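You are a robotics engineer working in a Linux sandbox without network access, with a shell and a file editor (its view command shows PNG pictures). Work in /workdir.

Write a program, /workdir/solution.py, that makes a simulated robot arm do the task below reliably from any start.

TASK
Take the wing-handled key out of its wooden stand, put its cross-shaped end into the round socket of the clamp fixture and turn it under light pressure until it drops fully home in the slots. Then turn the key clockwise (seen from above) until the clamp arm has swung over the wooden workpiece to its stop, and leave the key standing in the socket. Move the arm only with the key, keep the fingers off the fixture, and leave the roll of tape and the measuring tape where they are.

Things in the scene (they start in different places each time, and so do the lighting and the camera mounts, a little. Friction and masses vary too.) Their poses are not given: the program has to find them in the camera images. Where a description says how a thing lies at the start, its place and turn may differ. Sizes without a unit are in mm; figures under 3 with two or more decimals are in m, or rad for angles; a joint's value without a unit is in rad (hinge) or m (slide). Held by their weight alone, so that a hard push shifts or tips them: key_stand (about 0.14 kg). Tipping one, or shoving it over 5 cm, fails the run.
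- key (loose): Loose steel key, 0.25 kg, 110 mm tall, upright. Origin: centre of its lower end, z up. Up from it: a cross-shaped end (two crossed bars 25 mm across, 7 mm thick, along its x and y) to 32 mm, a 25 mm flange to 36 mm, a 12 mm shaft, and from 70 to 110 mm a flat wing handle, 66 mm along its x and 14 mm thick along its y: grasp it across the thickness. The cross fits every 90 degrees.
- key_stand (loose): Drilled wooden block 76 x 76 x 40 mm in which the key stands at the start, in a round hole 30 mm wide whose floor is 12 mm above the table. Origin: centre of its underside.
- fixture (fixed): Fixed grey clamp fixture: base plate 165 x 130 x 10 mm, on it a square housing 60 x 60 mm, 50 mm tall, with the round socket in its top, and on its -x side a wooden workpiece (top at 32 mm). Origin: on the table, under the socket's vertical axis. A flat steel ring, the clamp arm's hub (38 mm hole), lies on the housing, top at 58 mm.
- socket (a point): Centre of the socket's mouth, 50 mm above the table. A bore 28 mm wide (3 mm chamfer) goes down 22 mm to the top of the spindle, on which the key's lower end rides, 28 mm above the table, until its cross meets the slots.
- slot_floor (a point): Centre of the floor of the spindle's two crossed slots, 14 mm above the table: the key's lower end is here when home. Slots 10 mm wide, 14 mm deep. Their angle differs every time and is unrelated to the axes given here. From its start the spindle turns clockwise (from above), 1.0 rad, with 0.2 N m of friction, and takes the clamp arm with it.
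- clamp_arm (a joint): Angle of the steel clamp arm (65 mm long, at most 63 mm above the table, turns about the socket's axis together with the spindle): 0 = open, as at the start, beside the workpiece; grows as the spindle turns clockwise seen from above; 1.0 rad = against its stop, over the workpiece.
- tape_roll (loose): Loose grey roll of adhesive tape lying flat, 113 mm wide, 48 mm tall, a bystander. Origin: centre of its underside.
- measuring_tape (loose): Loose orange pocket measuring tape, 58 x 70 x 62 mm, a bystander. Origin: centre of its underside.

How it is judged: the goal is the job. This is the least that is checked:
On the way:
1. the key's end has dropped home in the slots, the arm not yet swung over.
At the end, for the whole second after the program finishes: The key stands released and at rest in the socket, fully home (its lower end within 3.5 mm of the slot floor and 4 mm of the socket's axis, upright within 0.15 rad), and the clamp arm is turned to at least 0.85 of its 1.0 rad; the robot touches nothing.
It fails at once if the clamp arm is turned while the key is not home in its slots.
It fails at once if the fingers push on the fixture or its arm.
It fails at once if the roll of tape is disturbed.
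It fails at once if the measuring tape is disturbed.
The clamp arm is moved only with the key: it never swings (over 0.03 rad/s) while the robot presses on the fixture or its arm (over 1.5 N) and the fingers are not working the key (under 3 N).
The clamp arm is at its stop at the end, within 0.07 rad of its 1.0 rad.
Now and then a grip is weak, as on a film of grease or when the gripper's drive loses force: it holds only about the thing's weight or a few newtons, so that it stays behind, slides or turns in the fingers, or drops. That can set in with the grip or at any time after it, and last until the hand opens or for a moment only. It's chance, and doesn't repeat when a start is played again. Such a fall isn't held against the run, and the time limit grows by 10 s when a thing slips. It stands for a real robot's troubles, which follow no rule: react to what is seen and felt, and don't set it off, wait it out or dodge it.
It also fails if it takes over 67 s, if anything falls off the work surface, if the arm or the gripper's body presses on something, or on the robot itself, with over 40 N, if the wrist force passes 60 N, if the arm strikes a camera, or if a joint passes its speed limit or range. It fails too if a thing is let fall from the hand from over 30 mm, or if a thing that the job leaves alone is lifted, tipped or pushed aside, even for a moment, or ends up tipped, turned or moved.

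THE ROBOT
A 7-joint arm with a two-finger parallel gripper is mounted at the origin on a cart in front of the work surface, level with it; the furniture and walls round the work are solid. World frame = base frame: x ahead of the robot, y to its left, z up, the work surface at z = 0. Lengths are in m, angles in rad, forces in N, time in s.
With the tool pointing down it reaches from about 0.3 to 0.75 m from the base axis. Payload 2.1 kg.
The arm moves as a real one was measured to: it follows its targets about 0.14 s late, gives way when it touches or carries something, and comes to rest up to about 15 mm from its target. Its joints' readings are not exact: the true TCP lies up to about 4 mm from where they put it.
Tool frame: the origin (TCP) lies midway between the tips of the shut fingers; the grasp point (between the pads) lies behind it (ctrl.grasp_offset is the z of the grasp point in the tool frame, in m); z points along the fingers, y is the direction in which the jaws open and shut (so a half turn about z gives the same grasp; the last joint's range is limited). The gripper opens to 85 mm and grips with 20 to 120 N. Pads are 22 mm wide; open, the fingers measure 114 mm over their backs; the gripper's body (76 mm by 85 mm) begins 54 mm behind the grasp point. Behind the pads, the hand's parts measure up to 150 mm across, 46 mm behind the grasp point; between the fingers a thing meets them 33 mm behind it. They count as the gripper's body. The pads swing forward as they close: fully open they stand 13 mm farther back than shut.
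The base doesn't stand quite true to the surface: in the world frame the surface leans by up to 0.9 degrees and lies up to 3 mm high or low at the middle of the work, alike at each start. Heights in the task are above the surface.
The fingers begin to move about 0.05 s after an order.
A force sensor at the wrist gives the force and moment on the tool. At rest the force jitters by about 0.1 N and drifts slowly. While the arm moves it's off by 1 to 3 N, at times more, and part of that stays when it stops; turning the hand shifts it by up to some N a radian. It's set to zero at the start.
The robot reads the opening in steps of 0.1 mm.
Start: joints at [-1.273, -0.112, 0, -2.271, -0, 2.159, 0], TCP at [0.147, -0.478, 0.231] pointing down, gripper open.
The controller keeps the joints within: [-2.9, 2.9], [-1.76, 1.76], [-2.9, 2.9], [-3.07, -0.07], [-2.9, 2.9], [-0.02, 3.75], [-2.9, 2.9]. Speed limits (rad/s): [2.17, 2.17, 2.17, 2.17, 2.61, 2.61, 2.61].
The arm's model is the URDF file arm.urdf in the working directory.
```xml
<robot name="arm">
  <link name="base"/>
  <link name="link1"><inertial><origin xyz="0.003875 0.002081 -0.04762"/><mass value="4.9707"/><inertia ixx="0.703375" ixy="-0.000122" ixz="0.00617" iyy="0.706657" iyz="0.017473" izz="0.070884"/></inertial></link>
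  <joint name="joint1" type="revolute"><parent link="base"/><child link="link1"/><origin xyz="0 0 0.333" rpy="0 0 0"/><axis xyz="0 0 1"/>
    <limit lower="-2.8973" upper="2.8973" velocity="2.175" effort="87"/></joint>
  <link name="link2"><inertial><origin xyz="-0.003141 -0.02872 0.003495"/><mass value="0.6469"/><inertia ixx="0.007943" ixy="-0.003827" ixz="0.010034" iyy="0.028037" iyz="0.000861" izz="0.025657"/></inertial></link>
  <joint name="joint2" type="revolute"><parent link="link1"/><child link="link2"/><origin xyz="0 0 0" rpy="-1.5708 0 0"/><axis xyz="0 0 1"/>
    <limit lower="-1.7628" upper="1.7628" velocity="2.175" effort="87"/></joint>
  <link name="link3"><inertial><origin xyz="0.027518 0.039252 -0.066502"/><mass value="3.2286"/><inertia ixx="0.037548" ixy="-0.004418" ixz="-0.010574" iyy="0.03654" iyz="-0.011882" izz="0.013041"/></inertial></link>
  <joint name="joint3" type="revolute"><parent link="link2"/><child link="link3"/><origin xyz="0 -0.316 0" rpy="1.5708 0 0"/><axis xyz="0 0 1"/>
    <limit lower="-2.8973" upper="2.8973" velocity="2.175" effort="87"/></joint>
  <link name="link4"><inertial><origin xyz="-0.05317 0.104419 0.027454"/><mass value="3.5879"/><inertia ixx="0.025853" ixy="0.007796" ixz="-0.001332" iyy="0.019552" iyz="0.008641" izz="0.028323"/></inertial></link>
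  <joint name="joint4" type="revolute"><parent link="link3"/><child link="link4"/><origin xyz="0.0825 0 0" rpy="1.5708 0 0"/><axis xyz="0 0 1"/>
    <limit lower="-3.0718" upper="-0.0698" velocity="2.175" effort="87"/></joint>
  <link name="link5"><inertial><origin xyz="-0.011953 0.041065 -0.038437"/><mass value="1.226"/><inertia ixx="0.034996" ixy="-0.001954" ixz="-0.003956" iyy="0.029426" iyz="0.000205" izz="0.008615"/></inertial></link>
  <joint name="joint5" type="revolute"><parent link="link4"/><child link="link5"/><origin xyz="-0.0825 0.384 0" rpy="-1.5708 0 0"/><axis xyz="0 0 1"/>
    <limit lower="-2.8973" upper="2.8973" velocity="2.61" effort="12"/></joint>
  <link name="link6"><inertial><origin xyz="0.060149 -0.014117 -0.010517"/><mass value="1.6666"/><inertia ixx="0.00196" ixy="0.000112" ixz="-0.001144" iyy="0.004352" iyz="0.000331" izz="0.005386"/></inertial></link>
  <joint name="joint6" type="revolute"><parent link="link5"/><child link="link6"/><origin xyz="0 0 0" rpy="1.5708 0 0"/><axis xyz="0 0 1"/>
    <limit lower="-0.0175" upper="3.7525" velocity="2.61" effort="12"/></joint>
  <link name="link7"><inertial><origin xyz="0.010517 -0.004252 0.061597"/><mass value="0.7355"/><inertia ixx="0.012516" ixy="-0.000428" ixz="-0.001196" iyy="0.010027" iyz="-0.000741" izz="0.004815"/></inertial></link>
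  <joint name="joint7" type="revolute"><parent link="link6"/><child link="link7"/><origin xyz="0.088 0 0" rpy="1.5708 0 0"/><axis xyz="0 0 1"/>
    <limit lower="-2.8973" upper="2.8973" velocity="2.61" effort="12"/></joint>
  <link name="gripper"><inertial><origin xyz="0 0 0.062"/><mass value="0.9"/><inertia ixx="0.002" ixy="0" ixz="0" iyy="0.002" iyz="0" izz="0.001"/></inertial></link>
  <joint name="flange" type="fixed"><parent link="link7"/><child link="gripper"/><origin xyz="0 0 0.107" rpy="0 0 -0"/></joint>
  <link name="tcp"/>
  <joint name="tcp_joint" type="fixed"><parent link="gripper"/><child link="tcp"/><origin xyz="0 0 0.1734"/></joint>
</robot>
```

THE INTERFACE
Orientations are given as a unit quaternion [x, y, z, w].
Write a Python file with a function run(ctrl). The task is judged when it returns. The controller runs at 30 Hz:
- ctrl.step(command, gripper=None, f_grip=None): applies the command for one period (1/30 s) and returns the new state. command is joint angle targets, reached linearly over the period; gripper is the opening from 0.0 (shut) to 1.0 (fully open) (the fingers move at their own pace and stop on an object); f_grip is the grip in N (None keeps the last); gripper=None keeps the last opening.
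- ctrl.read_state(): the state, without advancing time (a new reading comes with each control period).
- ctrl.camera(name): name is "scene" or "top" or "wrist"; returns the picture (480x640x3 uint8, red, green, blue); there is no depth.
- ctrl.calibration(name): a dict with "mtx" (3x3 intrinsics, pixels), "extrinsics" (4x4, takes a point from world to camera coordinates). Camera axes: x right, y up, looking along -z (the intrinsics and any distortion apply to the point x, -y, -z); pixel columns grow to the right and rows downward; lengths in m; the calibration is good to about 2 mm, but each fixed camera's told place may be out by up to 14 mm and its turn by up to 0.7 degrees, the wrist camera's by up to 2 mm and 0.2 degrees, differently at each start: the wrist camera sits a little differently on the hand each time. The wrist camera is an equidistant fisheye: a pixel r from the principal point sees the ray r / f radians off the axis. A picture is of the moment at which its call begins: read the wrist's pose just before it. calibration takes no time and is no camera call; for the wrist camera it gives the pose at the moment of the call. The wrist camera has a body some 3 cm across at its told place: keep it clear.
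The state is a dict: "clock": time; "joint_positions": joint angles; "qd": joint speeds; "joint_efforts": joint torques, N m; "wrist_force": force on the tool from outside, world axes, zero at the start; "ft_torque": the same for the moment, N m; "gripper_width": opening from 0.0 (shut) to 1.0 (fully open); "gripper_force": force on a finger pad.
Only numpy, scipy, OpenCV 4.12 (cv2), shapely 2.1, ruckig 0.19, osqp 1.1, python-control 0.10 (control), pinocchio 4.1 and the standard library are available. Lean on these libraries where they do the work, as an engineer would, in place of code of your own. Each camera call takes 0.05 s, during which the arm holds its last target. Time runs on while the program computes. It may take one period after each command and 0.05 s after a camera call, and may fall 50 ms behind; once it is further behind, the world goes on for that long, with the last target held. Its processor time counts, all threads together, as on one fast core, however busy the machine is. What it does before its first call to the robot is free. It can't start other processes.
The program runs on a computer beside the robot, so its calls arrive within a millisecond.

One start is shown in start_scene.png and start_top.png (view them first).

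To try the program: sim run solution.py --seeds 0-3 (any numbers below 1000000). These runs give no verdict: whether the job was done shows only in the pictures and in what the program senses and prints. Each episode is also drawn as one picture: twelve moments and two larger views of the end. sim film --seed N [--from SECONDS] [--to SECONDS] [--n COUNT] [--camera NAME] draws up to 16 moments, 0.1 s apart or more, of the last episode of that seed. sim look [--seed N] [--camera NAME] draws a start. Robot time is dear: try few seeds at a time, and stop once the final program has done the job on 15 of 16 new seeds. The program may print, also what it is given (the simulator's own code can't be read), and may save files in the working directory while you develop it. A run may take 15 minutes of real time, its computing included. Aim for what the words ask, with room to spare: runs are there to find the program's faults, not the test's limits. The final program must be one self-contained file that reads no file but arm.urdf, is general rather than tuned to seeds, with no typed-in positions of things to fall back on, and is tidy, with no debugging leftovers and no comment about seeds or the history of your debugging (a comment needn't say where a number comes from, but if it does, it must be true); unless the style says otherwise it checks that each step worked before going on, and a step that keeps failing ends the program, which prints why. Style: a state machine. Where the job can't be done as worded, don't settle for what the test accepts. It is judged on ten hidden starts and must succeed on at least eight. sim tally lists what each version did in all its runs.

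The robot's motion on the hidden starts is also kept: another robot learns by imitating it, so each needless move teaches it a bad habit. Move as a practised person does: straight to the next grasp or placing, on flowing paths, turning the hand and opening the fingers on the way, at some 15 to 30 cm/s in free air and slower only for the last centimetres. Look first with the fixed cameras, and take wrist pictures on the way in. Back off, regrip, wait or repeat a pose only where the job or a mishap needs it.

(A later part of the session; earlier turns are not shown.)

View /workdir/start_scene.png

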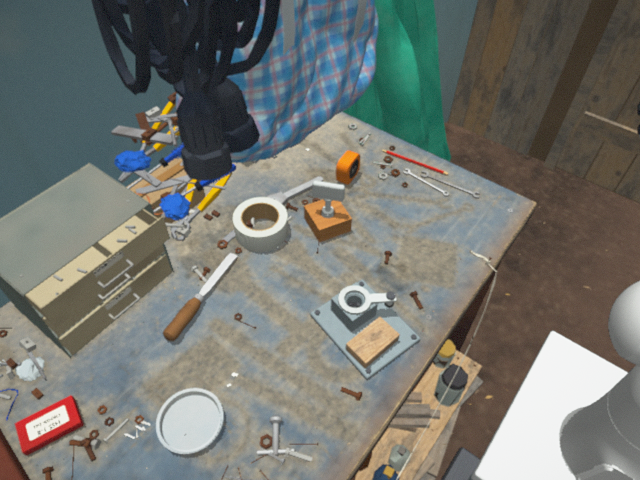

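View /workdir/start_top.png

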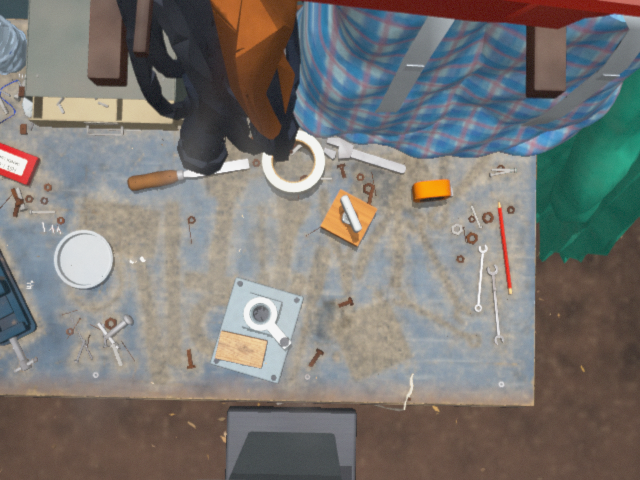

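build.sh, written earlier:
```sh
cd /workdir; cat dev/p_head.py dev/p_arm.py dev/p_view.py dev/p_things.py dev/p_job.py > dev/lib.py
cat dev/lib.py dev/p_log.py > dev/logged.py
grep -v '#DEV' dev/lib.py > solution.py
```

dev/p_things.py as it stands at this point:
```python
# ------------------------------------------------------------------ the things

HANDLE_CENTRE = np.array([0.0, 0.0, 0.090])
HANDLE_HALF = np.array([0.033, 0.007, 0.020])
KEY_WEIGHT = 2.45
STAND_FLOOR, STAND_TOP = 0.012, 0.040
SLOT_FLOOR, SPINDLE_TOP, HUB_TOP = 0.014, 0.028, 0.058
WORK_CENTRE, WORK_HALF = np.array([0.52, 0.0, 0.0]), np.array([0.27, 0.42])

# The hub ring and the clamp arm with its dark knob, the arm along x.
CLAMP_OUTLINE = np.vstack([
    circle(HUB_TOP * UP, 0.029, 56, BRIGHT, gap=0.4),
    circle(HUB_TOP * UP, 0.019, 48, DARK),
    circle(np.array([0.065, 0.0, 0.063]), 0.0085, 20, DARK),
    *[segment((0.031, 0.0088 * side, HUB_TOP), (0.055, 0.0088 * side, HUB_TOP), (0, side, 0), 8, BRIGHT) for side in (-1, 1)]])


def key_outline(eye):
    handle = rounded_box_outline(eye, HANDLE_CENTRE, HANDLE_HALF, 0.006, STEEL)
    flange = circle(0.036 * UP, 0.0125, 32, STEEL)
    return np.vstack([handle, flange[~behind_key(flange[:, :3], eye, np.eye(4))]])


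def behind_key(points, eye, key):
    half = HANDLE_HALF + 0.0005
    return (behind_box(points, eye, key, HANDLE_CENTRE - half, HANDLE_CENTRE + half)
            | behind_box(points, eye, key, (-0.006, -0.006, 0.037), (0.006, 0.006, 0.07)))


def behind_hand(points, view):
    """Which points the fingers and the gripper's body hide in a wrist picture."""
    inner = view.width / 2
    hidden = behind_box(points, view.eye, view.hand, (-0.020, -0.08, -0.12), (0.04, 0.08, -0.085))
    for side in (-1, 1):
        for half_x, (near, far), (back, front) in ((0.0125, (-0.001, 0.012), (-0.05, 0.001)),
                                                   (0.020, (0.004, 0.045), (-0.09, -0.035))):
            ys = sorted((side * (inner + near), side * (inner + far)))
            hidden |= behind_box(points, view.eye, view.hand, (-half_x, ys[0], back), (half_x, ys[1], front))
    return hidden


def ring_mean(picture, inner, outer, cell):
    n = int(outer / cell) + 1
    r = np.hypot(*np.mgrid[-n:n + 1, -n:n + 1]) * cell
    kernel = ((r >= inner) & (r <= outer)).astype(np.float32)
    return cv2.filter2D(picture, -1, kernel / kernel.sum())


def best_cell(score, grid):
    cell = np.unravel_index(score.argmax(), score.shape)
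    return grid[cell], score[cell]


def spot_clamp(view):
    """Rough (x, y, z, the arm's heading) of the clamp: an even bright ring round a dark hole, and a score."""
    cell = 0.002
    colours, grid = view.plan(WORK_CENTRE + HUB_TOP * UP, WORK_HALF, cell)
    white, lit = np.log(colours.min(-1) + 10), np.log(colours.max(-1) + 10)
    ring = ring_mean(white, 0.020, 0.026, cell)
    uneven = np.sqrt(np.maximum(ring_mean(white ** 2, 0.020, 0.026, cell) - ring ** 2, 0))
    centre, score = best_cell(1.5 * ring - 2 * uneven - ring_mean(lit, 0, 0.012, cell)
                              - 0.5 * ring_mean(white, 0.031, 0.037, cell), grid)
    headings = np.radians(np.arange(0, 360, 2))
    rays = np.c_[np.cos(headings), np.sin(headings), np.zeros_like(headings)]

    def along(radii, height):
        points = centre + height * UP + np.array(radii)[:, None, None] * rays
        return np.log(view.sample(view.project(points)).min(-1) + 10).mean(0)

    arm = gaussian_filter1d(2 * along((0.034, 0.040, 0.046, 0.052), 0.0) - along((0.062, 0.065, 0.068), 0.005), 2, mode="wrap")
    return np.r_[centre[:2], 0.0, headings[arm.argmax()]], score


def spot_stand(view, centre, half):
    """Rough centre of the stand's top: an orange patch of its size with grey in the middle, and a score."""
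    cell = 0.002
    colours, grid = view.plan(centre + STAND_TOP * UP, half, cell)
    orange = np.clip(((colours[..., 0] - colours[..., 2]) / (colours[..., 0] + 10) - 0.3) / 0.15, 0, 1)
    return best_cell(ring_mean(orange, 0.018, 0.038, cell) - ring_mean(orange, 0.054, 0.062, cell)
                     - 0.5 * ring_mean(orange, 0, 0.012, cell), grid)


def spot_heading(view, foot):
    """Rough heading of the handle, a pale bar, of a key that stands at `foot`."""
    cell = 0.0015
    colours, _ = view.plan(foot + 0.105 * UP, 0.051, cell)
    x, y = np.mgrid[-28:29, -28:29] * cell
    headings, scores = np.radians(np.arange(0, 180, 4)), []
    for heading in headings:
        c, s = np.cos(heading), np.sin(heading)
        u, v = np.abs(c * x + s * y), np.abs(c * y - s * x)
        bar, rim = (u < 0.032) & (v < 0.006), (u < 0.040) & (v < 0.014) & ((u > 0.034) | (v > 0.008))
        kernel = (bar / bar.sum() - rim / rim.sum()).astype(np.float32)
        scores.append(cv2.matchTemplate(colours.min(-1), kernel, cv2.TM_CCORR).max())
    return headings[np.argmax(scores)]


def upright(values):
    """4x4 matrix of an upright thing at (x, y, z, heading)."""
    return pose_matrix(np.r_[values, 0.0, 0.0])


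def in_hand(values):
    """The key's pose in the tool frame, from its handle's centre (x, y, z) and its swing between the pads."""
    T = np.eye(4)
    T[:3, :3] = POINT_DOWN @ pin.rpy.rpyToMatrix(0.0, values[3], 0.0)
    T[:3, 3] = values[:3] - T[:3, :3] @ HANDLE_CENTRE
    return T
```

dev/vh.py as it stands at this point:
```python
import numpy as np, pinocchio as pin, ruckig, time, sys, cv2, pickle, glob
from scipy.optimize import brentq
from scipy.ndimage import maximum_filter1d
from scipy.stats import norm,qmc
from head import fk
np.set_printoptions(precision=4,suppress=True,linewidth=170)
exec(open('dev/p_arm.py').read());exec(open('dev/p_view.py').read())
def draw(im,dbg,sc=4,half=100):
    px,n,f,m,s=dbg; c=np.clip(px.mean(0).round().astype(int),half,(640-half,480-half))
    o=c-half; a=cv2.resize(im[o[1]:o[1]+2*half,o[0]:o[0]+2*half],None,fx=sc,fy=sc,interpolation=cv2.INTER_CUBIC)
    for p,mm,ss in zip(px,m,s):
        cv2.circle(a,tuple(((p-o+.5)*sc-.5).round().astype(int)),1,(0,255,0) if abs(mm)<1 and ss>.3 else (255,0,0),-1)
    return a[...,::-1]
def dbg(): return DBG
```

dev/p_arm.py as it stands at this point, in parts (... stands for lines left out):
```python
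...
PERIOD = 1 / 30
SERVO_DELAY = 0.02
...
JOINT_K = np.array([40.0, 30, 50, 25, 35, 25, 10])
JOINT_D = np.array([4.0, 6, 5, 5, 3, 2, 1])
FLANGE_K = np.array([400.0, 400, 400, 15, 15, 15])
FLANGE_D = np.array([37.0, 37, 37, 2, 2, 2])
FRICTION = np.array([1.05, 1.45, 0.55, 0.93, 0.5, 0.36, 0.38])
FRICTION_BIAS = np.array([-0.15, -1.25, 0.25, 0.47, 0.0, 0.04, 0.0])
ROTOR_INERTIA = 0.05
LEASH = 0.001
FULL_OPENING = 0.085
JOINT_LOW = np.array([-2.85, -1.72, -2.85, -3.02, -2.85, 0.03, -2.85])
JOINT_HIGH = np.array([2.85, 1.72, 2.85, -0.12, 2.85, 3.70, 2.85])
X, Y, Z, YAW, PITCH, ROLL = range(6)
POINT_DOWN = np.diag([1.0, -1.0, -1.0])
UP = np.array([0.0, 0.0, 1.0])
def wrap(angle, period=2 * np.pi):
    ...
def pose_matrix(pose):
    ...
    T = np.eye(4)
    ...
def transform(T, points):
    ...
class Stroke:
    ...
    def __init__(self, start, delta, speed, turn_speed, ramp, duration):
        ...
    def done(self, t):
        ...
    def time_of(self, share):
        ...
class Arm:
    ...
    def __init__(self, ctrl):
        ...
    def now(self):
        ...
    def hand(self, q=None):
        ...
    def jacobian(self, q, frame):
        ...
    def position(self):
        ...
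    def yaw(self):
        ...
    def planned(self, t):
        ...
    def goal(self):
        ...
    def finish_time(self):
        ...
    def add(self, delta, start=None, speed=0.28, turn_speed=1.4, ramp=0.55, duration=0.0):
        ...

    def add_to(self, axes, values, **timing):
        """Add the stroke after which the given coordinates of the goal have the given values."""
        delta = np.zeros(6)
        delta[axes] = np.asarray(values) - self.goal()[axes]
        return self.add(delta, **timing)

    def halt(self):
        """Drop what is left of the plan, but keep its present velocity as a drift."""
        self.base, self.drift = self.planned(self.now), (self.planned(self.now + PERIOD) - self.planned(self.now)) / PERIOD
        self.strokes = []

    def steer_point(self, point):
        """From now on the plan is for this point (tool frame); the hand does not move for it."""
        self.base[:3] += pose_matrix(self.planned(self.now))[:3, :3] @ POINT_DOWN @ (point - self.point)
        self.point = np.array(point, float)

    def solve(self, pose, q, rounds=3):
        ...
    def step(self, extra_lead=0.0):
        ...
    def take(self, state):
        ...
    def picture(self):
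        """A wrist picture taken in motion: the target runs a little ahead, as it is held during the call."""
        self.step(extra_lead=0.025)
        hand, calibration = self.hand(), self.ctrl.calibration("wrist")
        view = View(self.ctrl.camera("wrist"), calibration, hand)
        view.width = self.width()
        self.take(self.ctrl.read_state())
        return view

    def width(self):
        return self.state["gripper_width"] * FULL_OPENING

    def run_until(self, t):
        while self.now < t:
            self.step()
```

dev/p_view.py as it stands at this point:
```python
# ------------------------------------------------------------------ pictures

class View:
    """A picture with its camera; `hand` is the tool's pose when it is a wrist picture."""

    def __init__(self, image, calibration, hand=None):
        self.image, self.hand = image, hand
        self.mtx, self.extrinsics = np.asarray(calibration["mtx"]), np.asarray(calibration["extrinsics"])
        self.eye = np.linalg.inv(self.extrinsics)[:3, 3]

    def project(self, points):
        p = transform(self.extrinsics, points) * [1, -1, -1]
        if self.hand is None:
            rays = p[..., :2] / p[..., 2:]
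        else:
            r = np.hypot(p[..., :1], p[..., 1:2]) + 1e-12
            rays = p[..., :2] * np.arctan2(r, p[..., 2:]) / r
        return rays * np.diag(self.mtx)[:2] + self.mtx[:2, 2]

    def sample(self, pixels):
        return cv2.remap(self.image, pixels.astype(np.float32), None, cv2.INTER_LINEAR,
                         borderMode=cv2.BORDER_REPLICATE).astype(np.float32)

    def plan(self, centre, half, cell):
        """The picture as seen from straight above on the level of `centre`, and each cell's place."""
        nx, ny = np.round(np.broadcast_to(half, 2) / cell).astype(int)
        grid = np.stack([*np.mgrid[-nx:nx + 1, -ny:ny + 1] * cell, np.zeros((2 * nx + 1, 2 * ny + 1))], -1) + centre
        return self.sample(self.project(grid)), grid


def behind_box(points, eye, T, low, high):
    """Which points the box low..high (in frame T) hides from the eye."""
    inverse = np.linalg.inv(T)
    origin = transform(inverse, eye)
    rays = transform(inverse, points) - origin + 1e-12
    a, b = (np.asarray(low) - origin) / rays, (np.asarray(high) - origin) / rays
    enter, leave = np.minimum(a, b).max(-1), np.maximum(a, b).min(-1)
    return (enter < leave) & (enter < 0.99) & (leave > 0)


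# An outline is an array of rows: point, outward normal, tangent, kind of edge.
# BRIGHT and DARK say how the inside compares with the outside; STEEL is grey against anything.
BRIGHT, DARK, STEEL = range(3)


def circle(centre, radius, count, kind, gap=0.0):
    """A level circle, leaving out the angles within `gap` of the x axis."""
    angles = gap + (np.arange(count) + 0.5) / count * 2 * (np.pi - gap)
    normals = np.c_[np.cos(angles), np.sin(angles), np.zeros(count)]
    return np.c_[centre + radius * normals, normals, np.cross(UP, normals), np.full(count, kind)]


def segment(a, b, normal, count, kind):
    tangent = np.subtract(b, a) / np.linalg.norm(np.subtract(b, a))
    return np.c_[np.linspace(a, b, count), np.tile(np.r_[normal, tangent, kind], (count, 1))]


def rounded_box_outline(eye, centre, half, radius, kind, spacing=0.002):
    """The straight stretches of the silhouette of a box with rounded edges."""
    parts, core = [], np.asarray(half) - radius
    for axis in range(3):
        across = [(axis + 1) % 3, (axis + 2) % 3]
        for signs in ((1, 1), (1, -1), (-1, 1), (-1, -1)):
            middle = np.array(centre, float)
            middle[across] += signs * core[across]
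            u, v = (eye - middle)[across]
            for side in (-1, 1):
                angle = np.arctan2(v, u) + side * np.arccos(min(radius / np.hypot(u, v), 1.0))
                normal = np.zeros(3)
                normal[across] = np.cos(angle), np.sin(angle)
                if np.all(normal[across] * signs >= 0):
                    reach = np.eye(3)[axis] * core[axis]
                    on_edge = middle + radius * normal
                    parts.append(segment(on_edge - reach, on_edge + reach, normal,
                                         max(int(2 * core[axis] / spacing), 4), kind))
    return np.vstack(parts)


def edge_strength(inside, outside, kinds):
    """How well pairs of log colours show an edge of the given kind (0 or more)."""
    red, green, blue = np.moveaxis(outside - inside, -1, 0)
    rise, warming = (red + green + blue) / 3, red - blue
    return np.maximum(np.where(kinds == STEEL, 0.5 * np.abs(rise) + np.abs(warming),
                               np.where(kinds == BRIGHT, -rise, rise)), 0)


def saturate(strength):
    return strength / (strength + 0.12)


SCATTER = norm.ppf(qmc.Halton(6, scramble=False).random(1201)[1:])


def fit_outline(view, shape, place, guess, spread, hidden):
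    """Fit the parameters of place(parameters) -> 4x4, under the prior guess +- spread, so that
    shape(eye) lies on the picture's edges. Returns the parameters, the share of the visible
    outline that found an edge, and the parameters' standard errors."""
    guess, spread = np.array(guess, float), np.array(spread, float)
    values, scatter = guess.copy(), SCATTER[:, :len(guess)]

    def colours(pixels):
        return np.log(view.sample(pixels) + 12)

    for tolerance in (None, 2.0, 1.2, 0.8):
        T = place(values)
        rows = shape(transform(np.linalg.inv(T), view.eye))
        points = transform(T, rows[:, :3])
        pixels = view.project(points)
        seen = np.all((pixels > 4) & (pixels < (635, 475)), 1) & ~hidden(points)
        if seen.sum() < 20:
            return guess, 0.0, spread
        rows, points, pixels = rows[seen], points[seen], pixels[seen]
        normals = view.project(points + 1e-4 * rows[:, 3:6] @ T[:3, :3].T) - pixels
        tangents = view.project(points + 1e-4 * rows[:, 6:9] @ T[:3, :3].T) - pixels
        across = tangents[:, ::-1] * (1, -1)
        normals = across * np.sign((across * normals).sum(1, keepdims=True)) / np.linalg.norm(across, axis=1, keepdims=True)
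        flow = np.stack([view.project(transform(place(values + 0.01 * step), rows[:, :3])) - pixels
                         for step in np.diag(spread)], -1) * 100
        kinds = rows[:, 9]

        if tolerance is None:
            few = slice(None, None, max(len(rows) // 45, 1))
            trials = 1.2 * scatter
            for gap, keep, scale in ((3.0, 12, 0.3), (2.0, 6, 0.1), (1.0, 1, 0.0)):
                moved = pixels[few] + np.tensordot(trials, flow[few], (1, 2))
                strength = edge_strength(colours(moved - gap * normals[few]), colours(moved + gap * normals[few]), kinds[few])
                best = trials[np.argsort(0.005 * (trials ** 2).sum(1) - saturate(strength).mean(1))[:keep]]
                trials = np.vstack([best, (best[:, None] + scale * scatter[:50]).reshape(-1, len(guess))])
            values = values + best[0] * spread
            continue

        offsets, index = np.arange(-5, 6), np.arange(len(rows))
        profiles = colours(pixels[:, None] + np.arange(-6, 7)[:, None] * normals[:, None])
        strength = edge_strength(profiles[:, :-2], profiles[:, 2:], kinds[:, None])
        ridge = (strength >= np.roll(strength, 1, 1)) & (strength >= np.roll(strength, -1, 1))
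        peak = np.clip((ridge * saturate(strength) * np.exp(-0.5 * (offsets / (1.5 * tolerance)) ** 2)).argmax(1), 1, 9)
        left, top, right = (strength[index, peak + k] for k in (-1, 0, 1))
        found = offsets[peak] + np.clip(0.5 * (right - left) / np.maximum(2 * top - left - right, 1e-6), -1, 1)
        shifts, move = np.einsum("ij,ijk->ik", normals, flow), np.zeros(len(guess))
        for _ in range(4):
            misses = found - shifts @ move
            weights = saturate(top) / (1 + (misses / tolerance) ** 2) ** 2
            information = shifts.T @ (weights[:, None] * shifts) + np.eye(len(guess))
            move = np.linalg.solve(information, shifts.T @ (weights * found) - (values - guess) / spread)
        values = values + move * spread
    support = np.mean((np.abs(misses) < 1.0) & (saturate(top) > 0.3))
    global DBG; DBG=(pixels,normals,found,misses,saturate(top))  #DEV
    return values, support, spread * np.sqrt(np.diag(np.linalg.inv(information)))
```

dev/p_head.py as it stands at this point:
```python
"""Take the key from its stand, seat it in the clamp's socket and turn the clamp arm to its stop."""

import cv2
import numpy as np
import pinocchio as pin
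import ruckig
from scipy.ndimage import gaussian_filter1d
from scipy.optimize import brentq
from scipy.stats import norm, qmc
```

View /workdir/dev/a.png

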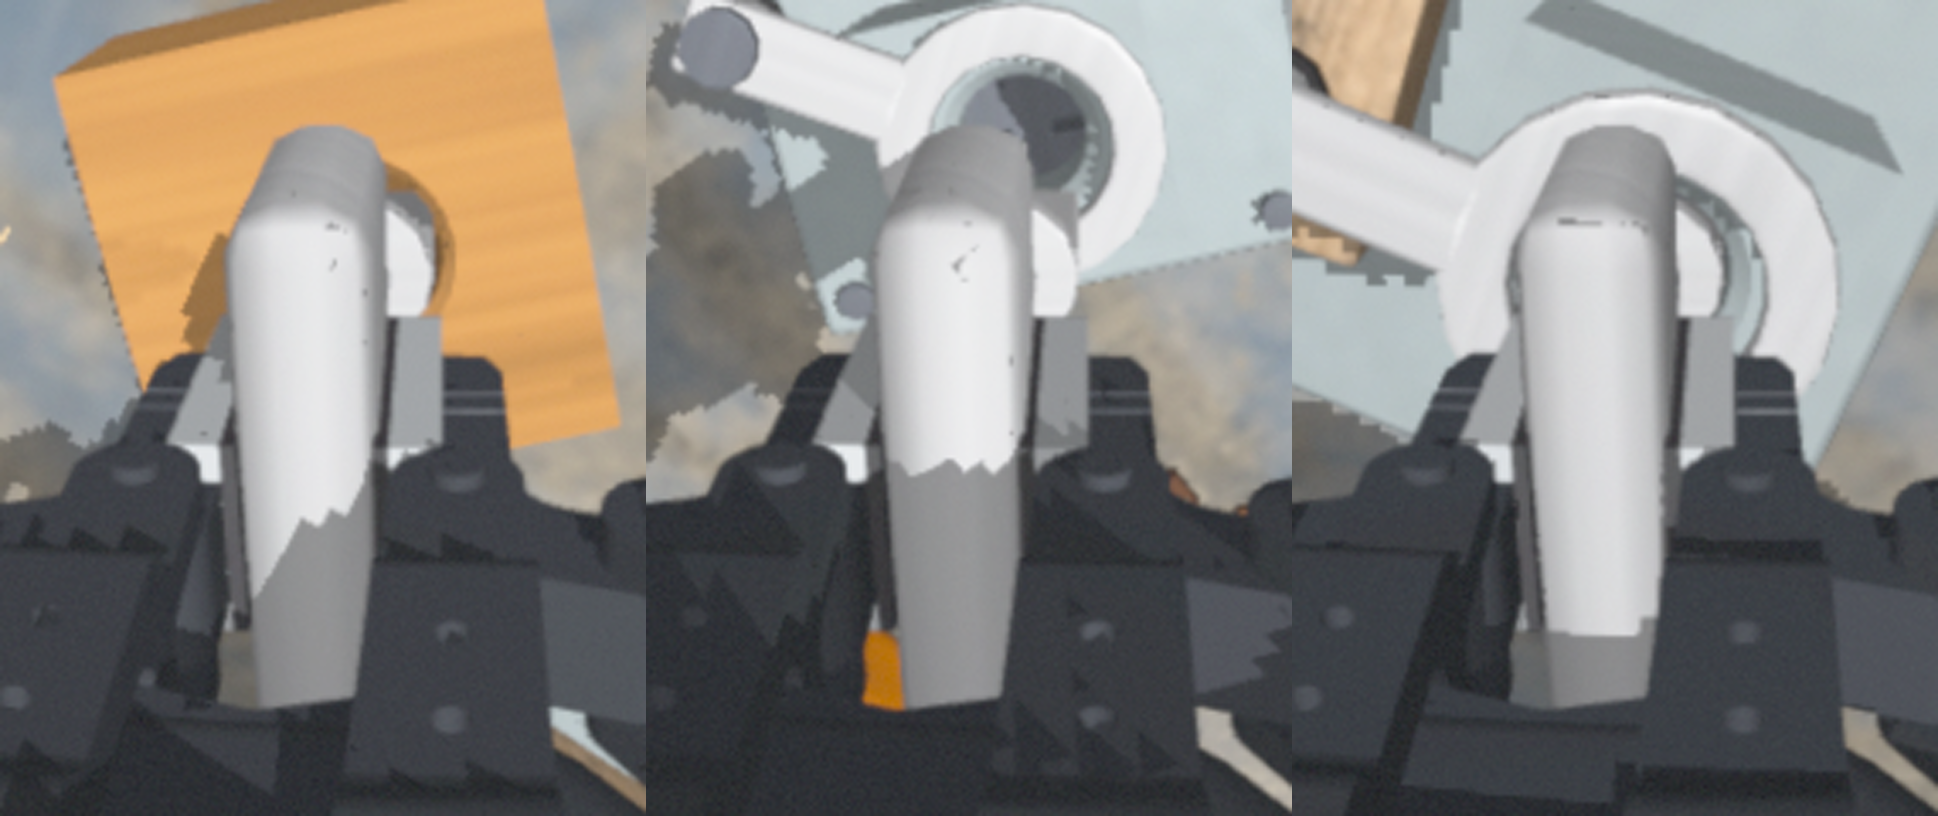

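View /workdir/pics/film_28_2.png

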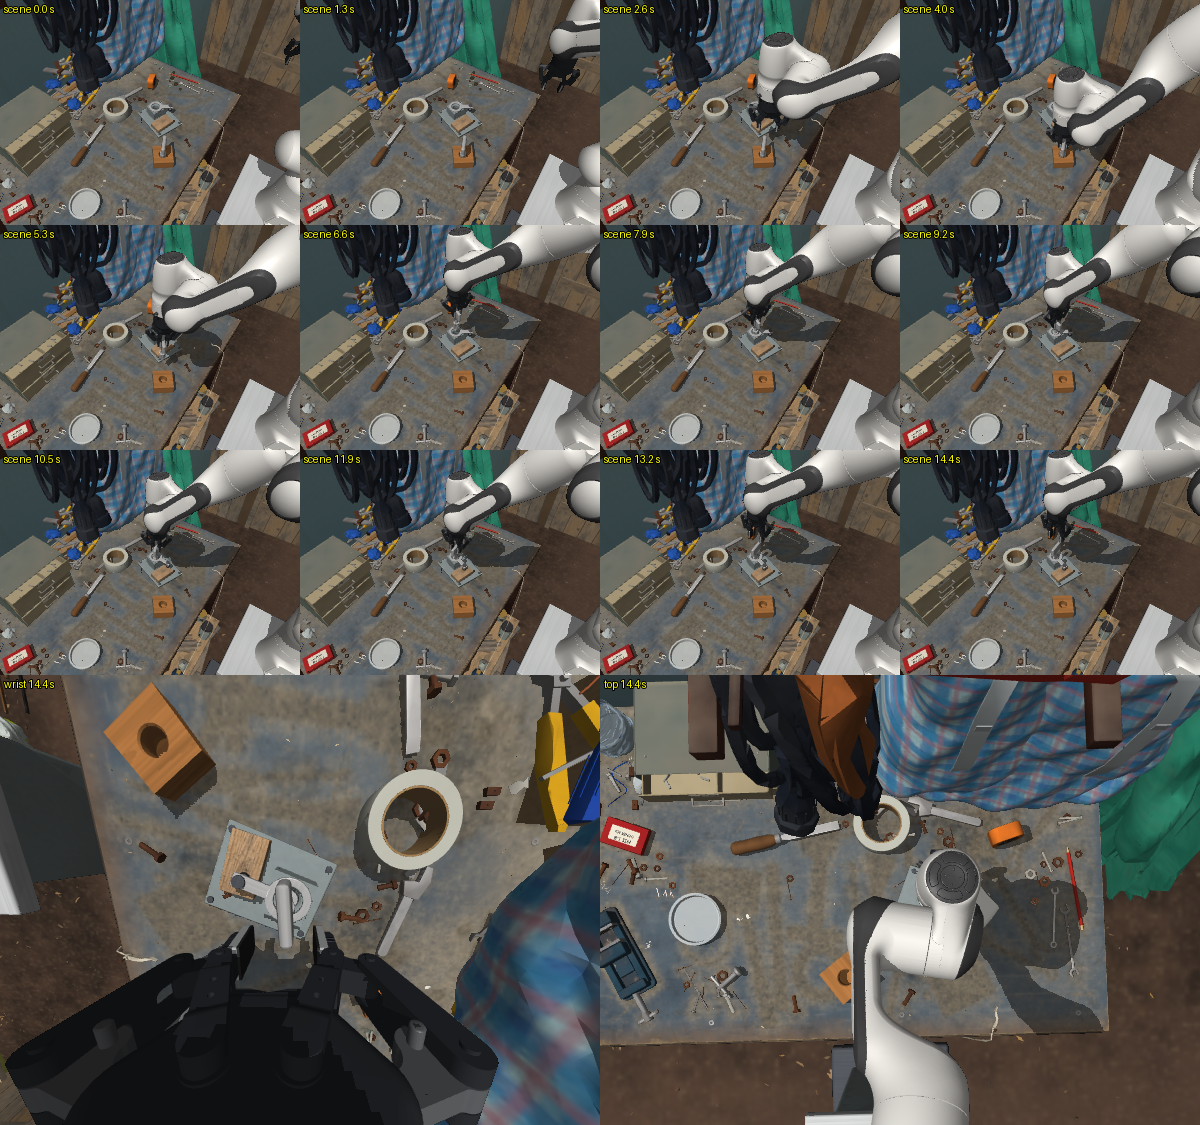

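```bash
cd /workdir; python3 - <<'E'
s=open('dev/p_things.py').read()
s=s.replace("((0.0125, (-0.001, 0.012), (-0.05, 0.001)),","((0.0125, (0.0012, 0.014), (-0.04, 0.001)),")
open('dev/p_things.py','w').write(s)
s=open('dev/p_arm.py').read()
a=s.index('    def halt(self)');b=s.index('    def steer_point')
s=s[:a]+'''    def drop_plan(self):
        """Forget the rest of the plan, keeping its present velocity as a drift."""
        here = self.planned(self.now)
        self.base, self.drift, self.strokes = here, (self.planned(self.now + PERIOD) - here) / PERIOD, []

    def brake(self):
        self.drop_plan()
        while self.drift.any():
            self.drift *= max(1 - 1 / max(np.linalg.norm(self.drift[:3]) / 0.05, np.linalg.norm(self.drift[3:]) / 0.4, 1), 0)
            self.step()

    def relax(self):
        """Stop pushing: plan to stay where the hand is."""
        self.drop_plan()
        self.base[:4], self.drift[:], self.trim[:] = np.r_[self.position(), self.yaw()], 0.0, 0.0

    def ease(self, axis, velocity, step):
        """Bring the drift along an axis one step nearer to a velocity."""
        self.drift[axis] += np.clip(velocity - self.drift[axis], -step, step)

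'''+s[b:]
s=s.replace('''        view = View(self.ctrl.camera("wrist"), calibration, hand)
        view.width = self.width()
''','''        view = View(self.ctrl.camera("wrist"), calibration, hand, self.width())
''')
s=s.replace('''    def width(self):''','''    def fixed_picture(self, name):
        view = View(self.ctrl.camera(name), self.ctrl.calibration(name))
        self.take(self.ctrl.read_state())
        return view

    def width(self):''')
open('dev/p_arm.py','w').write(s)
s=open('dev/p_view.py').read()
s=s.replace('''`hand` is the tool's pose when it is a wrist picture."""

    def __init__(self, image, calibration, hand=None):
        self.image, self.hand = image, hand''','''a wrist picture also has the tool's pose and the fingers' opening."""

    def __init__(self, image, calibration, hand=None, width=None):
        self.image, self.hand, self.width = image, hand, width''')
open('dev/p_view.py','w').write(s)
E
cat > dev/p_job.py <<'E'
# ------------------------------------------------------------------ the job

GRIP, STRONG_GRIP = 60.0, 120.0
READY_OPENING = 0.050
CARRY_HEIGHT, ENTRY_HEIGHT = 0.095, 0.072
SWING = 1.0
STOP_TORQUE = 0.5
MAX_VISITS = 6


class Failure(Exception):
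    pass


class Job:
    """A state machine: each state is a method that does its step, checks it and returns the next state."""

    def __init__(self, ctrl):
        self.arm = Arm(ctrl)
        self.grasp_height = HANDLE_CENTRE[Z] + ctrl.grasp_offset
        self.key = None             # x, y, z, heading of the key where it last stood
        self.clamp = None           # x, y, z of the fixture and the heading of its arm when open
        self.held = None            # the key in the hand, see in_hand()
        self.rough = True           # key and clamp are known from a fixed camera only
        self.slipped = False        # the key has moved in the present grip
        self.swung = 0.0            # how far the clamp arm has been turned

    def run(self):
        state, visits = self.survey, Counter()
        try:
            while state:
                visits[state] += 1
                if visits[state] > MAX_VISITS:
                    raise Failure(f"the step '{state.__name__}' keeps failing")
                self.say(state.__name__)
                state = state()
            self.say("done: the key stands home in the socket and the clamp arm is at its stop")
        except Failure as failure:
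            self.arm.brake()
            self.say(f"giving up: {failure}")

    def say(self, text):
        print(f"{self.arm.now:5.1f} s  {text}")

    # ---- seeing and feeling

    def locate_key(self, view, spread):
        """Update the place of the standing key from a wrist picture; says whether it was seen there."""
        key, support, _ = fit_outline(view, key_outline, upright, self.key, spread, lambda p: behind_hand(p, view))
        print('   key',key,support,_)  #DEV
        if support > 0.55:
            self.key = key
        return support > 0.55

    def fit_held(self, view, spread):
        return fit_outline(view, key_outline, lambda held: view.hand @ in_hand(held), self.held, spread,
                           lambda p: behind_hand(p, view))[:2]

    def key_moved(self, view):
        """Whether a wrist picture shows that the key has moved in the fingers; if so, take its new pose."""
        held, support = self.fit_held(view, (0.0007, 0.0001, 0.001, 0.01))
        print('   held',held-self.held,support)  #DEV
        moved, better = self.fit_held(view, (0.004, 0.0001, 0.010, 0.12))
        print('       ',moved-self.held,better)  #DEV
        change = np.abs(moved - self.held)
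        if better < max(support + 0.1, 0.55) or np.all(change < (0.002, 1.0, 0.003, 0.04)):
            return False
        self.say(f"the key has moved in the fingers by {1000 * np.linalg.norm(change[:3]):.0f} mm and {change[3]:.2f} rad")
        self.held, self.slipped, self.arm.grip = moved, True, STRONG_GRIP
        self.arm.steer_point(in_hand(moved)[:3, 3])
        return True

    def fit_clamp(self, view, key, guess, spread):
        return fit_outline(view, clamp_outline, upright, guess, spread,
                           lambda p: behind_hand(p, view) | behind_key(p, view.eye, key))

    def locate_clamp(self, view):
        """Update the clamp's place from a wrist picture with the key in hand; says whether it was seen well."""
        clamp, support, errors = self.fit_clamp(view, view.hand @ in_hand(self.held), self.clamp, (0.005, 0.005, 0.003, 0.06))
        print('   clamp',clamp,support,errors)  #DEV
        seen = support > 0.55 and errors[:2].max() < 0.0006
        if seen:
            self.clamp = clamp
        return seen

    def hand_empty(self):
        return self.arm.width() < 0.009

    def grip_firm(self):
        return 0.009 < self.arm.width() < 0.016 and self.arm.state["gripper_force"] > 15.0

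    def tip_height(self):
        return self.arm.position()[Z] - self.clamp[Z]

    def twist(self):
        """Moment on the hand about the vertical, beyond that at the grasp; positive when it resists a clockwise turn."""
        return self.arm.state["ft_torque"][Z] - self.rest_twist

    def aim_at_key(self, **timing):
        self.arm.add_to([X, Y, Z, YAW, PITCH], np.r_[self.key + (0, 0, self.grasp_height, 0), 0.0], **timing)

    def let_go(self):
        arm = self.arm
        arm.relax()
        arm.lift, arm.opening = 0.0, READY_OPENING
        deadline = arm.now + 1.0
        while arm.width() < 0.028:
            if arm.now > deadline:
                raise Failure("the fingers do not open")
            arm.step()
        arm.yielding, self.slipped = False, False
        arm.steer_point(np.zeros(3))

    # ---- the states

    def survey(self):
        """Find the clamp and the key roughly with a fixed camera."""
        for camera in ("top", "scene"):
            view = self.arm.fixed_picture(camera)
            if self.clamp is None:
                clamp, score = spot_clamp(view)
                self.clamp = clamp if score > 0.25 else None
            if self.key is None:
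                stand, score = spot_stand(view, WORK_CENTRE, WORK_HALF)
                foot = np.r_[stand[:2], STAND_FLOOR]
                self.key = np.r_[foot, spot_heading(view, foot)] if score > 0.5 else None
            if self.clamp is not None and self.key is not None:
                return self.reach
        raise Failure(f"the fixed cameras do not show the {'clamp' if self.clamp is None else 'key in its stand'}")

    def reach(self):
        """Go to the standing key's handle, correcting the path from wrist pictures on the way."""
        arm, expected = self.arm, self.key.copy()
        bearing = np.arctan2(self.key[Y], self.key[X])
        self.key[YAW] = bearing + wrap(self.key[YAW] - bearing, np.pi)
        travel = arm.add_to([X, Y, Z, YAW, PITCH, ROLL], np.r_[self.key + (0, 0, 0.175, 0), 0.0, 0.0])
        arm.add_to([Z], self.key[Z] + 0.135, start=travel.end - 0.65, speed=0.15)
        arm.opening = READY_OPENING
        for moment in (travel.end - 0.5, travel.end - 0.2, travel.end + 0.2):
            arm.run_until(moment)
            view = arm.picture()
            if self.rough:
                stand, score = spot_stand(view, expected[:3] * (1, 1, 0), 0.095)
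                self.key[:2] = stand[:2] if score > 0.5 else expected[:2]
            if self.locate_key(view, (0.004, 0.004, 0.003, 0.06)):
                break
        else:
            return self.search
        arm.add_to([X, Y, YAW], self.key[[X, Y, YAW]], duration=0.5, ramp=0.4)
        arm.add_to([Z], self.key[Z] + self.grasp_height, speed=0.12)
        arm.run_until(arm.now + 0.3)
        if self.locate_key(arm.picture(), (0.002, 0.002, 0.003, 0.03)):
            self.aim_at_key(duration=0.35, ramp=0.3)
        if self.rough:
            self.clamp[:3] += self.key[:3] - expected[:3]
            self.rough = False
        return self.grasp

    def grasp(self):
        """Close on the handle and note how the key sits in the hand."""
        arm = self.arm
        arm.run_until(arm.finish_time() - 0.2)
        self.rest_twist = arm.state["ft_torque"][Z]
        arm.opening, arm.grip = 0.0, GRIP
        deadline = arm.now + 0.9
        while not self.grip_firm():
            if arm.now > deadline:
                self.say("no firm grip on the handle")
                return self.regrip
            arm.step()
        view = arm.picture()
        self.held = np.r_[transform(np.linalg.inv(view.hand) @ upright(self.key), HANDLE_CENTRE), 0.0]
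        held, support = self.fit_held(view, (0.001, 0.0012, 0.001, 0.006))
        print('   grasp',self.held,held,support)  #DEV
        if support < 0.4:
            self.say("the key is not seen between the fingers")
            return self.regrip
        self.held = held
        arm.steer_point(in_hand(held)[:3, 3])
        arm.lift = KEY_WEIGHT
        in_socket = np.linalg.norm((self.key - self.clamp)[:2]) < 0.01
        return self.seek if in_socket else self.carry

    def carry(self):
        """Lift the key and take it over the socket, watching it in the hand and finding the socket on the way."""
        arm = self.arm
        bearing = np.arctan2(self.clamp[Y], self.clamp[X])
        rise = arm.add_to([Z], self.clamp[Z] + CARRY_HEIGHT, speed=0.2)
        travel = arm.add_to([X, Y], self.clamp[:2], start=rise.time_of(0.5))
        arm.add_to([YAW], np.clip(arm.yaw(), bearing - 0.8, bearing + 0.3), start=travel.start, duration=travel.duration - 0.2)
        arm.add_to([Z], self.clamp[Z] + ENTRY_HEIGHT, start=travel.end - 0.5, duration=0.7)
        count = int((travel.end - 0.2 - rise.start) / 0.33)
        for moment in np.r_[np.linspace(rise.start + 0.3, travel.end - 0.3, count), travel.end + (0.0, 0.3, 0.6)]:
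            while arm.now < moment and not self.hand_empty():
                arm.step()
            view = arm.picture()
            near_start = np.linalg.norm((arm.position() - self.key[:3])[:2]) < 0.006
            if self.hand_empty():
                self.say("the key has left the fingers")
                arm.brake()
                return self.regrip if near_start else self.search
            if self.key_moved(view) or not self.grip_firm():
                if near_start:
                    return self.put_back
                arm.add_to([X, Y, Z, PITCH], np.r_[self.clamp[:3] + ENTRY_HEIGHT * UP, -self.held[3]], ramp=0.35)
            if moment > travel.end - 0.35 and self.locate_clamp(view):
                return self.insert
        raise Failure("the wrist camera does not show the socket")

    def put_back(self):
        """Set a slipping key down where it was picked up."""
        arm = self.arm
        arm.brake()
        over = arm.add_to([X, Y, PITCH], np.r_[self.key[:2], -self.held[3]], ramp=0.3)
        down = arm.add_to([Z], self.key[Z] + 0.001, start=over.time_of(0.7), speed=0.1, ramp=0.3)
        weight = arm.state["wrist_force"][Z]
        while arm.now < down.end and arm.state["wrist_force"][Z] < weight + 7.0:
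            arm.step()
        return self.regrip

    def regrip(self):
        """Open the fingers round the standing key and take it afresh."""
        self.let_go()
        self.arm.run_until(self.arm.now + 0.1)
        if not self.locate_key(self.arm.picture(), (0.002, 0.002, 0.005, 0.1)):
            return self.search
        self.aim_at_key(speed=0.12, ramp=0.4)
        return self.grasp

    def insert(self):
        """Lower the key's end into the bore until it rests on the spindle or in the slots."""
        arm = self.arm
        arm.add_to([X, Y], self.clamp[:2], duration=0.3, ramp=0.3)
        arm.run_until(arm.finish_time() - 0.55)
        second_look = arm.now + 0.2
        weight, blocked = arm.state["wrist_force"][Z], 0
        while blocked < 12 and self.tip_height() > SLOT_FLOOR - 0.003:
            if arm.now > second_look:
                second_look, view = np.inf, arm.picture()
                if self.hand_empty():
                    arm.brake()
                    return self.search
                if self.key_moved(view):
                    return self.back_out
                if self.locate_clamp(view):
                    arm.add_to([X, Y], self.clamp[:2], duration=0.25, ramp=0.25)
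            force = arm.state["wrist_force"][Z] - weight
            if self.tip_height() > HUB_TOP + 0.003:
                weight += 0.3 * force
            elif force > 3.0:
                blocked += 1
                if self.tip_height() < SPINDLE_TOP + 0.006:
                    return self.seek
            arm.yielding = blocked > 0 or self.tip_height() < SPINDLE_TOP + 0.008
            arm.ease(Z, -0.03 if arm.yielding else -0.045, 0.008)
            arm.step()
        if blocked < 12:
            return self.seek
        self.say("the key's end is caught at the socket's mouth")
        return self.back_out

    def back_out(self):
        """Lift the key's end clear of the socket and aim again."""
        arm = self.arm
        arm.relax()
        arm.yielding = False
        arm.run_until(arm.add_to([Z], self.clamp[Z] + ENTRY_HEIGHT + 0.005, speed=0.1, ramp=0.35).end - 0.1)
        view = arm.picture()
        if self.hand_empty():
            return self.search
        self.key_moved(view)
        if not self.locate_clamp(view):
            return self.back_out
        arm.add_to([X, Y, Z, PITCH], np.r_[self.clamp[:3] + ENTRY_HEIGHT * UP, -self.held[3]], ramp=0.35)
        arm.run_until(arm.finish_time() - 0.1)
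        return self.insert

    def regrip_in_socket(self):
        self.key = np.r_[self.clamp[:2], self.arm.position()[Z], self.arm.yaw()]
        return self.regrip

    def seek(self):
        """Turn the key under light pressure until it drops home. It turns anticlockwise, against the
        spindle's open stop, so that a key that has only just caught cannot take the clamp arm along."""
        arm = self.arm
        arm.drop_plan()
        arm.yielding, arm.drift[:2] = True, 0.0
        start_yaw, level = arm.yaw(), self.tip_height()
        floor = level - (SPINDLE_TOP - SLOT_FLOOR) if abs(level - SPINDLE_TOP) < 0.005 else SLOT_FLOOR
        heights, deadline = deque([level], maxlen=4), arm.now + 8.0
        while True:
            height = self.tip_height()
            heights.append(height)
            sinking = heights[0] - height > 0.0004
            if height < floor + 0.0008 or (height < floor + 0.0035 and len(heights) == 4 and not sinking):
                break
            if not self.grip_firm() or (self.slipped and abs(self.held[3]) > 0.05):
                return self.regrip_in_socket()
            if arm.now > deadline or arm.q_plan[6] < JOINT_LOW[6] + 0.1:
                raise Failure("the key does not drop into the slots")
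            caught = sinking or height < floor + 0.0035
            arm.ease(YAW, 1.5 * self.twist() + (0.0 if caught else 0.55), 0.15 if not caught else 0.6)
            arm.ease(Z, -0.04 if caught else -0.03, 0.01)
            arm.step()
        print('   seek',level,arm.yaw()-start_yaw,self.tip_height())  #DEV
        arm.drift[YAW], arm.drift[Z] = 0.0, -0.015
        self.key_moved(arm.picture())
        if self.slipped or not self.grip_firm():
            return self.regrip_in_socket()
        self.floor = floor
        return self.turn

    def turn(self):
        """Turn the seated key clockwise until the clamp arm is felt to meet its stop."""
        arm = self.arm
        start_yaw = yaw = arm.yaw()
        while self.twist() < STOP_TORQUE:
            if not self.grip_firm() or abs(self.tip_height() - self.floor) > 0.004:
                self.say("the grip has given way")
                arm.drift[:] = 0.0
                self.key_moved(arm.picture())
                return self.regrip_in_socket()
            if start_yaw - yaw > SWING + 0.6:
                raise Failure("the key turns without meeting the stop")
            arm.ease(YAW, -0.9 if self.swung < SWING - 0.2 else -0.3, 0.12)
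            arm.step()
            if self.twist() > 0.08:
                self.swung += yaw - arm.yaw()
            yaw = arm.yaw()
        print('   turn',self.swung,start_yaw-yaw)  #DEV
        return self.release

    def release(self):
        """Let go, lift the hand off the key, and check the key and the clamp arm in a last picture."""
        arm = self.arm
        self.key = np.r_[arm.position(), arm.yaw()]
        self.let_go()
        rise = arm.add((0, 0, 0.075, 0, 0, 0), speed=0.2)
        arm.run_until(rise.end - 0.2)
        view = arm.picture()
        arm.run_until(rise.end)
        if not self.locate_key(view, (0.002, 0.002, 0.005, 0.06)):
            raise Failure("the key is not seen standing in the socket")
        clamp, support, errors = self.fit_clamp(view, upright(self.key), self.clamp - (0, 0, 0, self.swung), (0.002, 0.002, 0.002, 0.12))
        if support > 0.55 and errors[YAW] < 0.02:
            self.swung = self.clamp[YAW] - clamp[YAW]
        depth = self.key[Z] - self.clamp[Z]
        self.say(f"clamp arm at {self.swung:.2f} rad, key's end {1000 * depth:.0f} mm above the table")
        print('   ',clamp,support,errors)  #DEV
        if self.swung < SWING - 0.07 or depth > SLOT_FLOOR + 0.006:
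            return self.regrip
        return None

    def search(self):
        raise Failure("the key is lost")


def run(ctrl):
    Job(ctrl).run()
E
python3 - <<'E'
s=open('dev/p_things.py').read()
s=s.replace('''# The hub ring and the clamp arm with its dark knob, the arm along x.
CLAMP_OUTLINE = np.vstack([
    circle(HUB_TOP * UP, 0.029, 56, BRIGHT, gap=0.4),
    circle(HUB_TOP * UP, 0.019, 48, DARK),
    circle(np.array([0.065, 0.0, 0.063]), 0.0085, 20, DARK),
    *[segment((0.031, 0.0088 * side, HUB_TOP), (0.055, 0.0088 * side, HUB_TOP), (0, side, 0), 8, BRIGHT) for side in (-1, 1)]])
''','''
def clamp_outline(_eye):
    """The hub ring and the clamp arm with its dark knob, the arm along x."""
    sides = [segment((0.031, 0.0088 * side, HUB_TOP), (0.055, 0.0088 * side, HUB_TOP), (0, side, 0), 8, BRIGHT)
             for side in (-1, 1)]
    return np.vstack([circle(HUB_TOP * UP, 0.029, 56, BRIGHT, gap=0.4), circle(HUB_TOP * UP, 0.019, 48, DARK),
                      circle(np.array([0.065, 0.0, 0.063]), 0.0085, 20, DARK), *sides])
''')
open('dev/p_things.py','w').write(s)
s=open('dev/p_head.py').read()
s=s.replace('import cv2','from collections import Counter, deque\n\nimport cv2')
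open('dev/p_head.py','w').write(s)
s=open('dev/p_job.py').read()
s=s.replace("travel.end + (0.0, 0.3, 0.6)","travel.end + np.arange(3) * 0.3")
open('dev/p_job.py','w').write(s)
E
sh dev/build.sh; sim run dev/logged.py --seeds 0-1
```

```text
seed 0: ran (17.46 s, 0.06 s of it while the program computed)
  peaks (forces smoothed over 0.04 s; joint_speed as a share of its limit): {'wrist_N': 16.04, 'joint_speed': 0.38}
  printed:
      0.0 s  survey
      0.1 s  reach
       key [ 0.5766  0.2216  0.0153 -0.6194] 0.8260869565217391 [0.0004 0.0001 0.0018 0.0062]
       key [ 0.5771  0.2217  0.0138 -0.6125] 0.97 [0.0002 0.0002 0.0009 0.0043]
      3.6 s  grasp
       grasp [-0.0002  0.0004 -0.0183  0.    ] [ 0.0001 -0.0007 -0.018   0.0001] 0.8392857142857143
      4.5 s  carry
       held [-0.0001  0.      0.0001 -0.0004] 0.2631578947368421
            [-0.0005 -0.      0.0206  0.0111] 0.9420289855072463
      5.0 s  the key has moved in the fingers by 21 mm and 0.01 rad
      5.0 s  put_back
      5.2 s  regrip
       key [ 0.5788  0.2231  0.0119 -0.6106] 0.88 [0.0002 0.0003 0.0014 0.0039]
      5.7 s  grasp
       grasp [-0.0002  0.0004 -0.0184  0.    ] [-0.     -0.0006 -0.0185  0.    ] 0.8035714285714286
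      6.7 s  carry
       held [-0.0001  0.      0.0001  0.0022] 0.7368421052631579
            [-0.      0.      0.      0.0115] 0.7719298245614035
       held [-0.      0.      0.0003  0.001 ] 0.7543859649122807
            [0.     0.     0.0005 0.0008] 0.7894736842105263
       held [0.0001 0.     0.0003 0.0002] 0.75
            [ 0.0001  0.      0.0006 -0.0242] 0.8392857142857143
       held [0.0001 0.     0.0003 0.0004] 0.7678571428571429
            [ 0.0001  0.      0.0006 -0.0223] 0.8035714285714286
       held [ 0.0002 -0.      0.0004 -0.0009] 0.6071428571428571
            [ 0.0002  0.      0.0009 -0.0294] 0.6727272727272727
       held [ 0.     -0.      0.0003  0.0007] 0.44642857142857145
            [-0.      0.      0.0007 -0.023 ] 0.48214285714285715
       clamp [ 0.4792 -0.1557  0.002   3.7187] 0.9036144578313253 [0.0002 0.0003 0.0011 0.0064]
      9.0 s  insert
       held [ 0.0001 -0.      0.0004 -0.0004] 0.42857142857142855
            [-0.      0.      0.0008 -0.0237] 0.5357142857142857
       clamp [ 0.4793 -0.1559  0.0026  3.7155] 0.9325842696629213 [0.0002 0.0002 0.0008 0.0054]
     10.1 s  seek
       seek 0.028345952331601608 1.2591192197555547 0.014401179866956708
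       held [ 0.0002 -0.      0.0005  0.0002] 0.39285714285714285
            [ 0.0004 -0.      0.0007  0.04  ] 0.43859649122807015
     13.0 s  turn
       turn 1.1585467193927874 1.162160002214824
     15.0 s  release
       key [ 0.4808 -0.1559  0.0178 -0.4098] 0.6666666666666666 [0.0004 0.0003 0.0013 0.0067]
     16.2 s  clamp arm at 1.01 rad, key's end 15 mm above the table
        [ 0.479  -0.1557  0.004   2.7089] 0.9259259259259259 [0.0002 0.0002 0.001  0.0049]
     16.2 s  done: the key stands home in the socket and the clamp arm is at its stop
    /workdir/data/run_215591346.pkl
seed 1: ran (14.02 s, 0.07 s of it while the program computed)
  peaks (forces smoothed over 0.04 s; joint_speed as a share of its limit): {'wrist_N': 8.48, 'joint_speed': 0.39}
  printed:
      0.0 s  survey
      0.1 s  reach
       key [0.4301 0.0223 0.014  0.9764] 0.9117647058823529 [0.0005 0.0004 0.0013 0.0054]
       key [0.4297 0.0219 0.0153 0.9775] 0.9215686274509803 [0.0003 0.0002 0.001  0.0042]
      2.7 s  grasp
       grasp [-0.0008 -0.0002 -0.0185  0.    ] [-0.0009  0.0009 -0.0187  0.0007] 0.7746478873239436
      3.7 s  carry
       held [-0.      0.     -0.0003 -0.0003] 0.6626506024096386
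            [-0.0001  0.     -0.0005 -0.0004] 0.6626506024096386
       held [-0.0001  0.     -0.0001 -0.0013] 0.7108433734939759
            [-0.0002 -0.     -0.0002 -0.0061] 0.7108433734939759
       held [-0.0001  0.     -0.0002 -0.0013] 0.6265060240963856
            [-0.0001  0.     -0.0002 -0.0052] 0.6385542168674698
       held [-0.0001  0.     -0.0002 -0.0008] 0.6987951807228916
            [-0.0001  0.     -0.0004 -0.0026] 0.6626506024096386
       clamp [0.5672 0.1867 0.0005 4.5495] 0.9764705882352941 [0.0002 0.0002 0.001  0.0054]
      5.3 s  insert
       held [-0.0001 -0.      0.001  -0.0006] 0.547945205479452
            [-0.0001  0.      0.0017 -0.0119] 0.5138888888888888
       clamp [ 0.5675  0.1867 -0.0001  4.5516] 0.9032258064516129 [0.0002 0.0002 0.0009 0.005 ]
      6.3 s  the key's end is caught at the socket's mouth
      6.3 s  back_out
       held [-0.     -0.      0.001  -0.0017] 0.7323943661971831
            [ 0.0001  0.      0.0017 -0.0291] 0.6527777777777778
       clamp [ 0.5674  0.1868 -0.0002  4.5512] 0.8775510204081632 [0.0002 0.0002 0.0009 0.005 ]
      7.1 s  insert
       held [-0.0001 -0.      0.0009 -0.0016] 0.5774647887323944
            [-0.0001  0.      0.0017 -0.0308] 0.5833333333333334
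       clamp [ 0.5675  0.1868 -0.0004  4.5533] 0.9438202247191011 [0.0002 0.0002 0.0009 0.0052]
      8.1 s  seek
       seek 0.032530673089654856 0.6482150126455564 0.018982066007983252
       held [ 0.0002 -0.      0.0009 -0.0038] 0.7464788732394366
            [ 0.0002 -0.      0.0019 -0.0252] 0.7777777777777778
      9.7 s  turn
       turn 1.1121084161612025 1.1121826395610712
     11.6 s  release
       key [0.567  0.1857 0.0161 0.21  ] 0.87 [0.0005 0.0001 0.0012 0.0058]
     12.7 s  clamp arm at 1.01 rad, key's end 17 mm above the table
        [0.5671 0.1856 0.001  3.5479] 0.8909090909090909 [0.0002 0.0002 0.0009 0.0046]
     12.7 s  done: the key stands home in the socket and the clamp arm is at its stop
    /workdir/data/run_215571945.pkl
seed 0 drawn, picture: /workdir/pics/film_30_0.png
seed 1 drawn, picture: /workdir/pics/film_30_1.png
2 run
```

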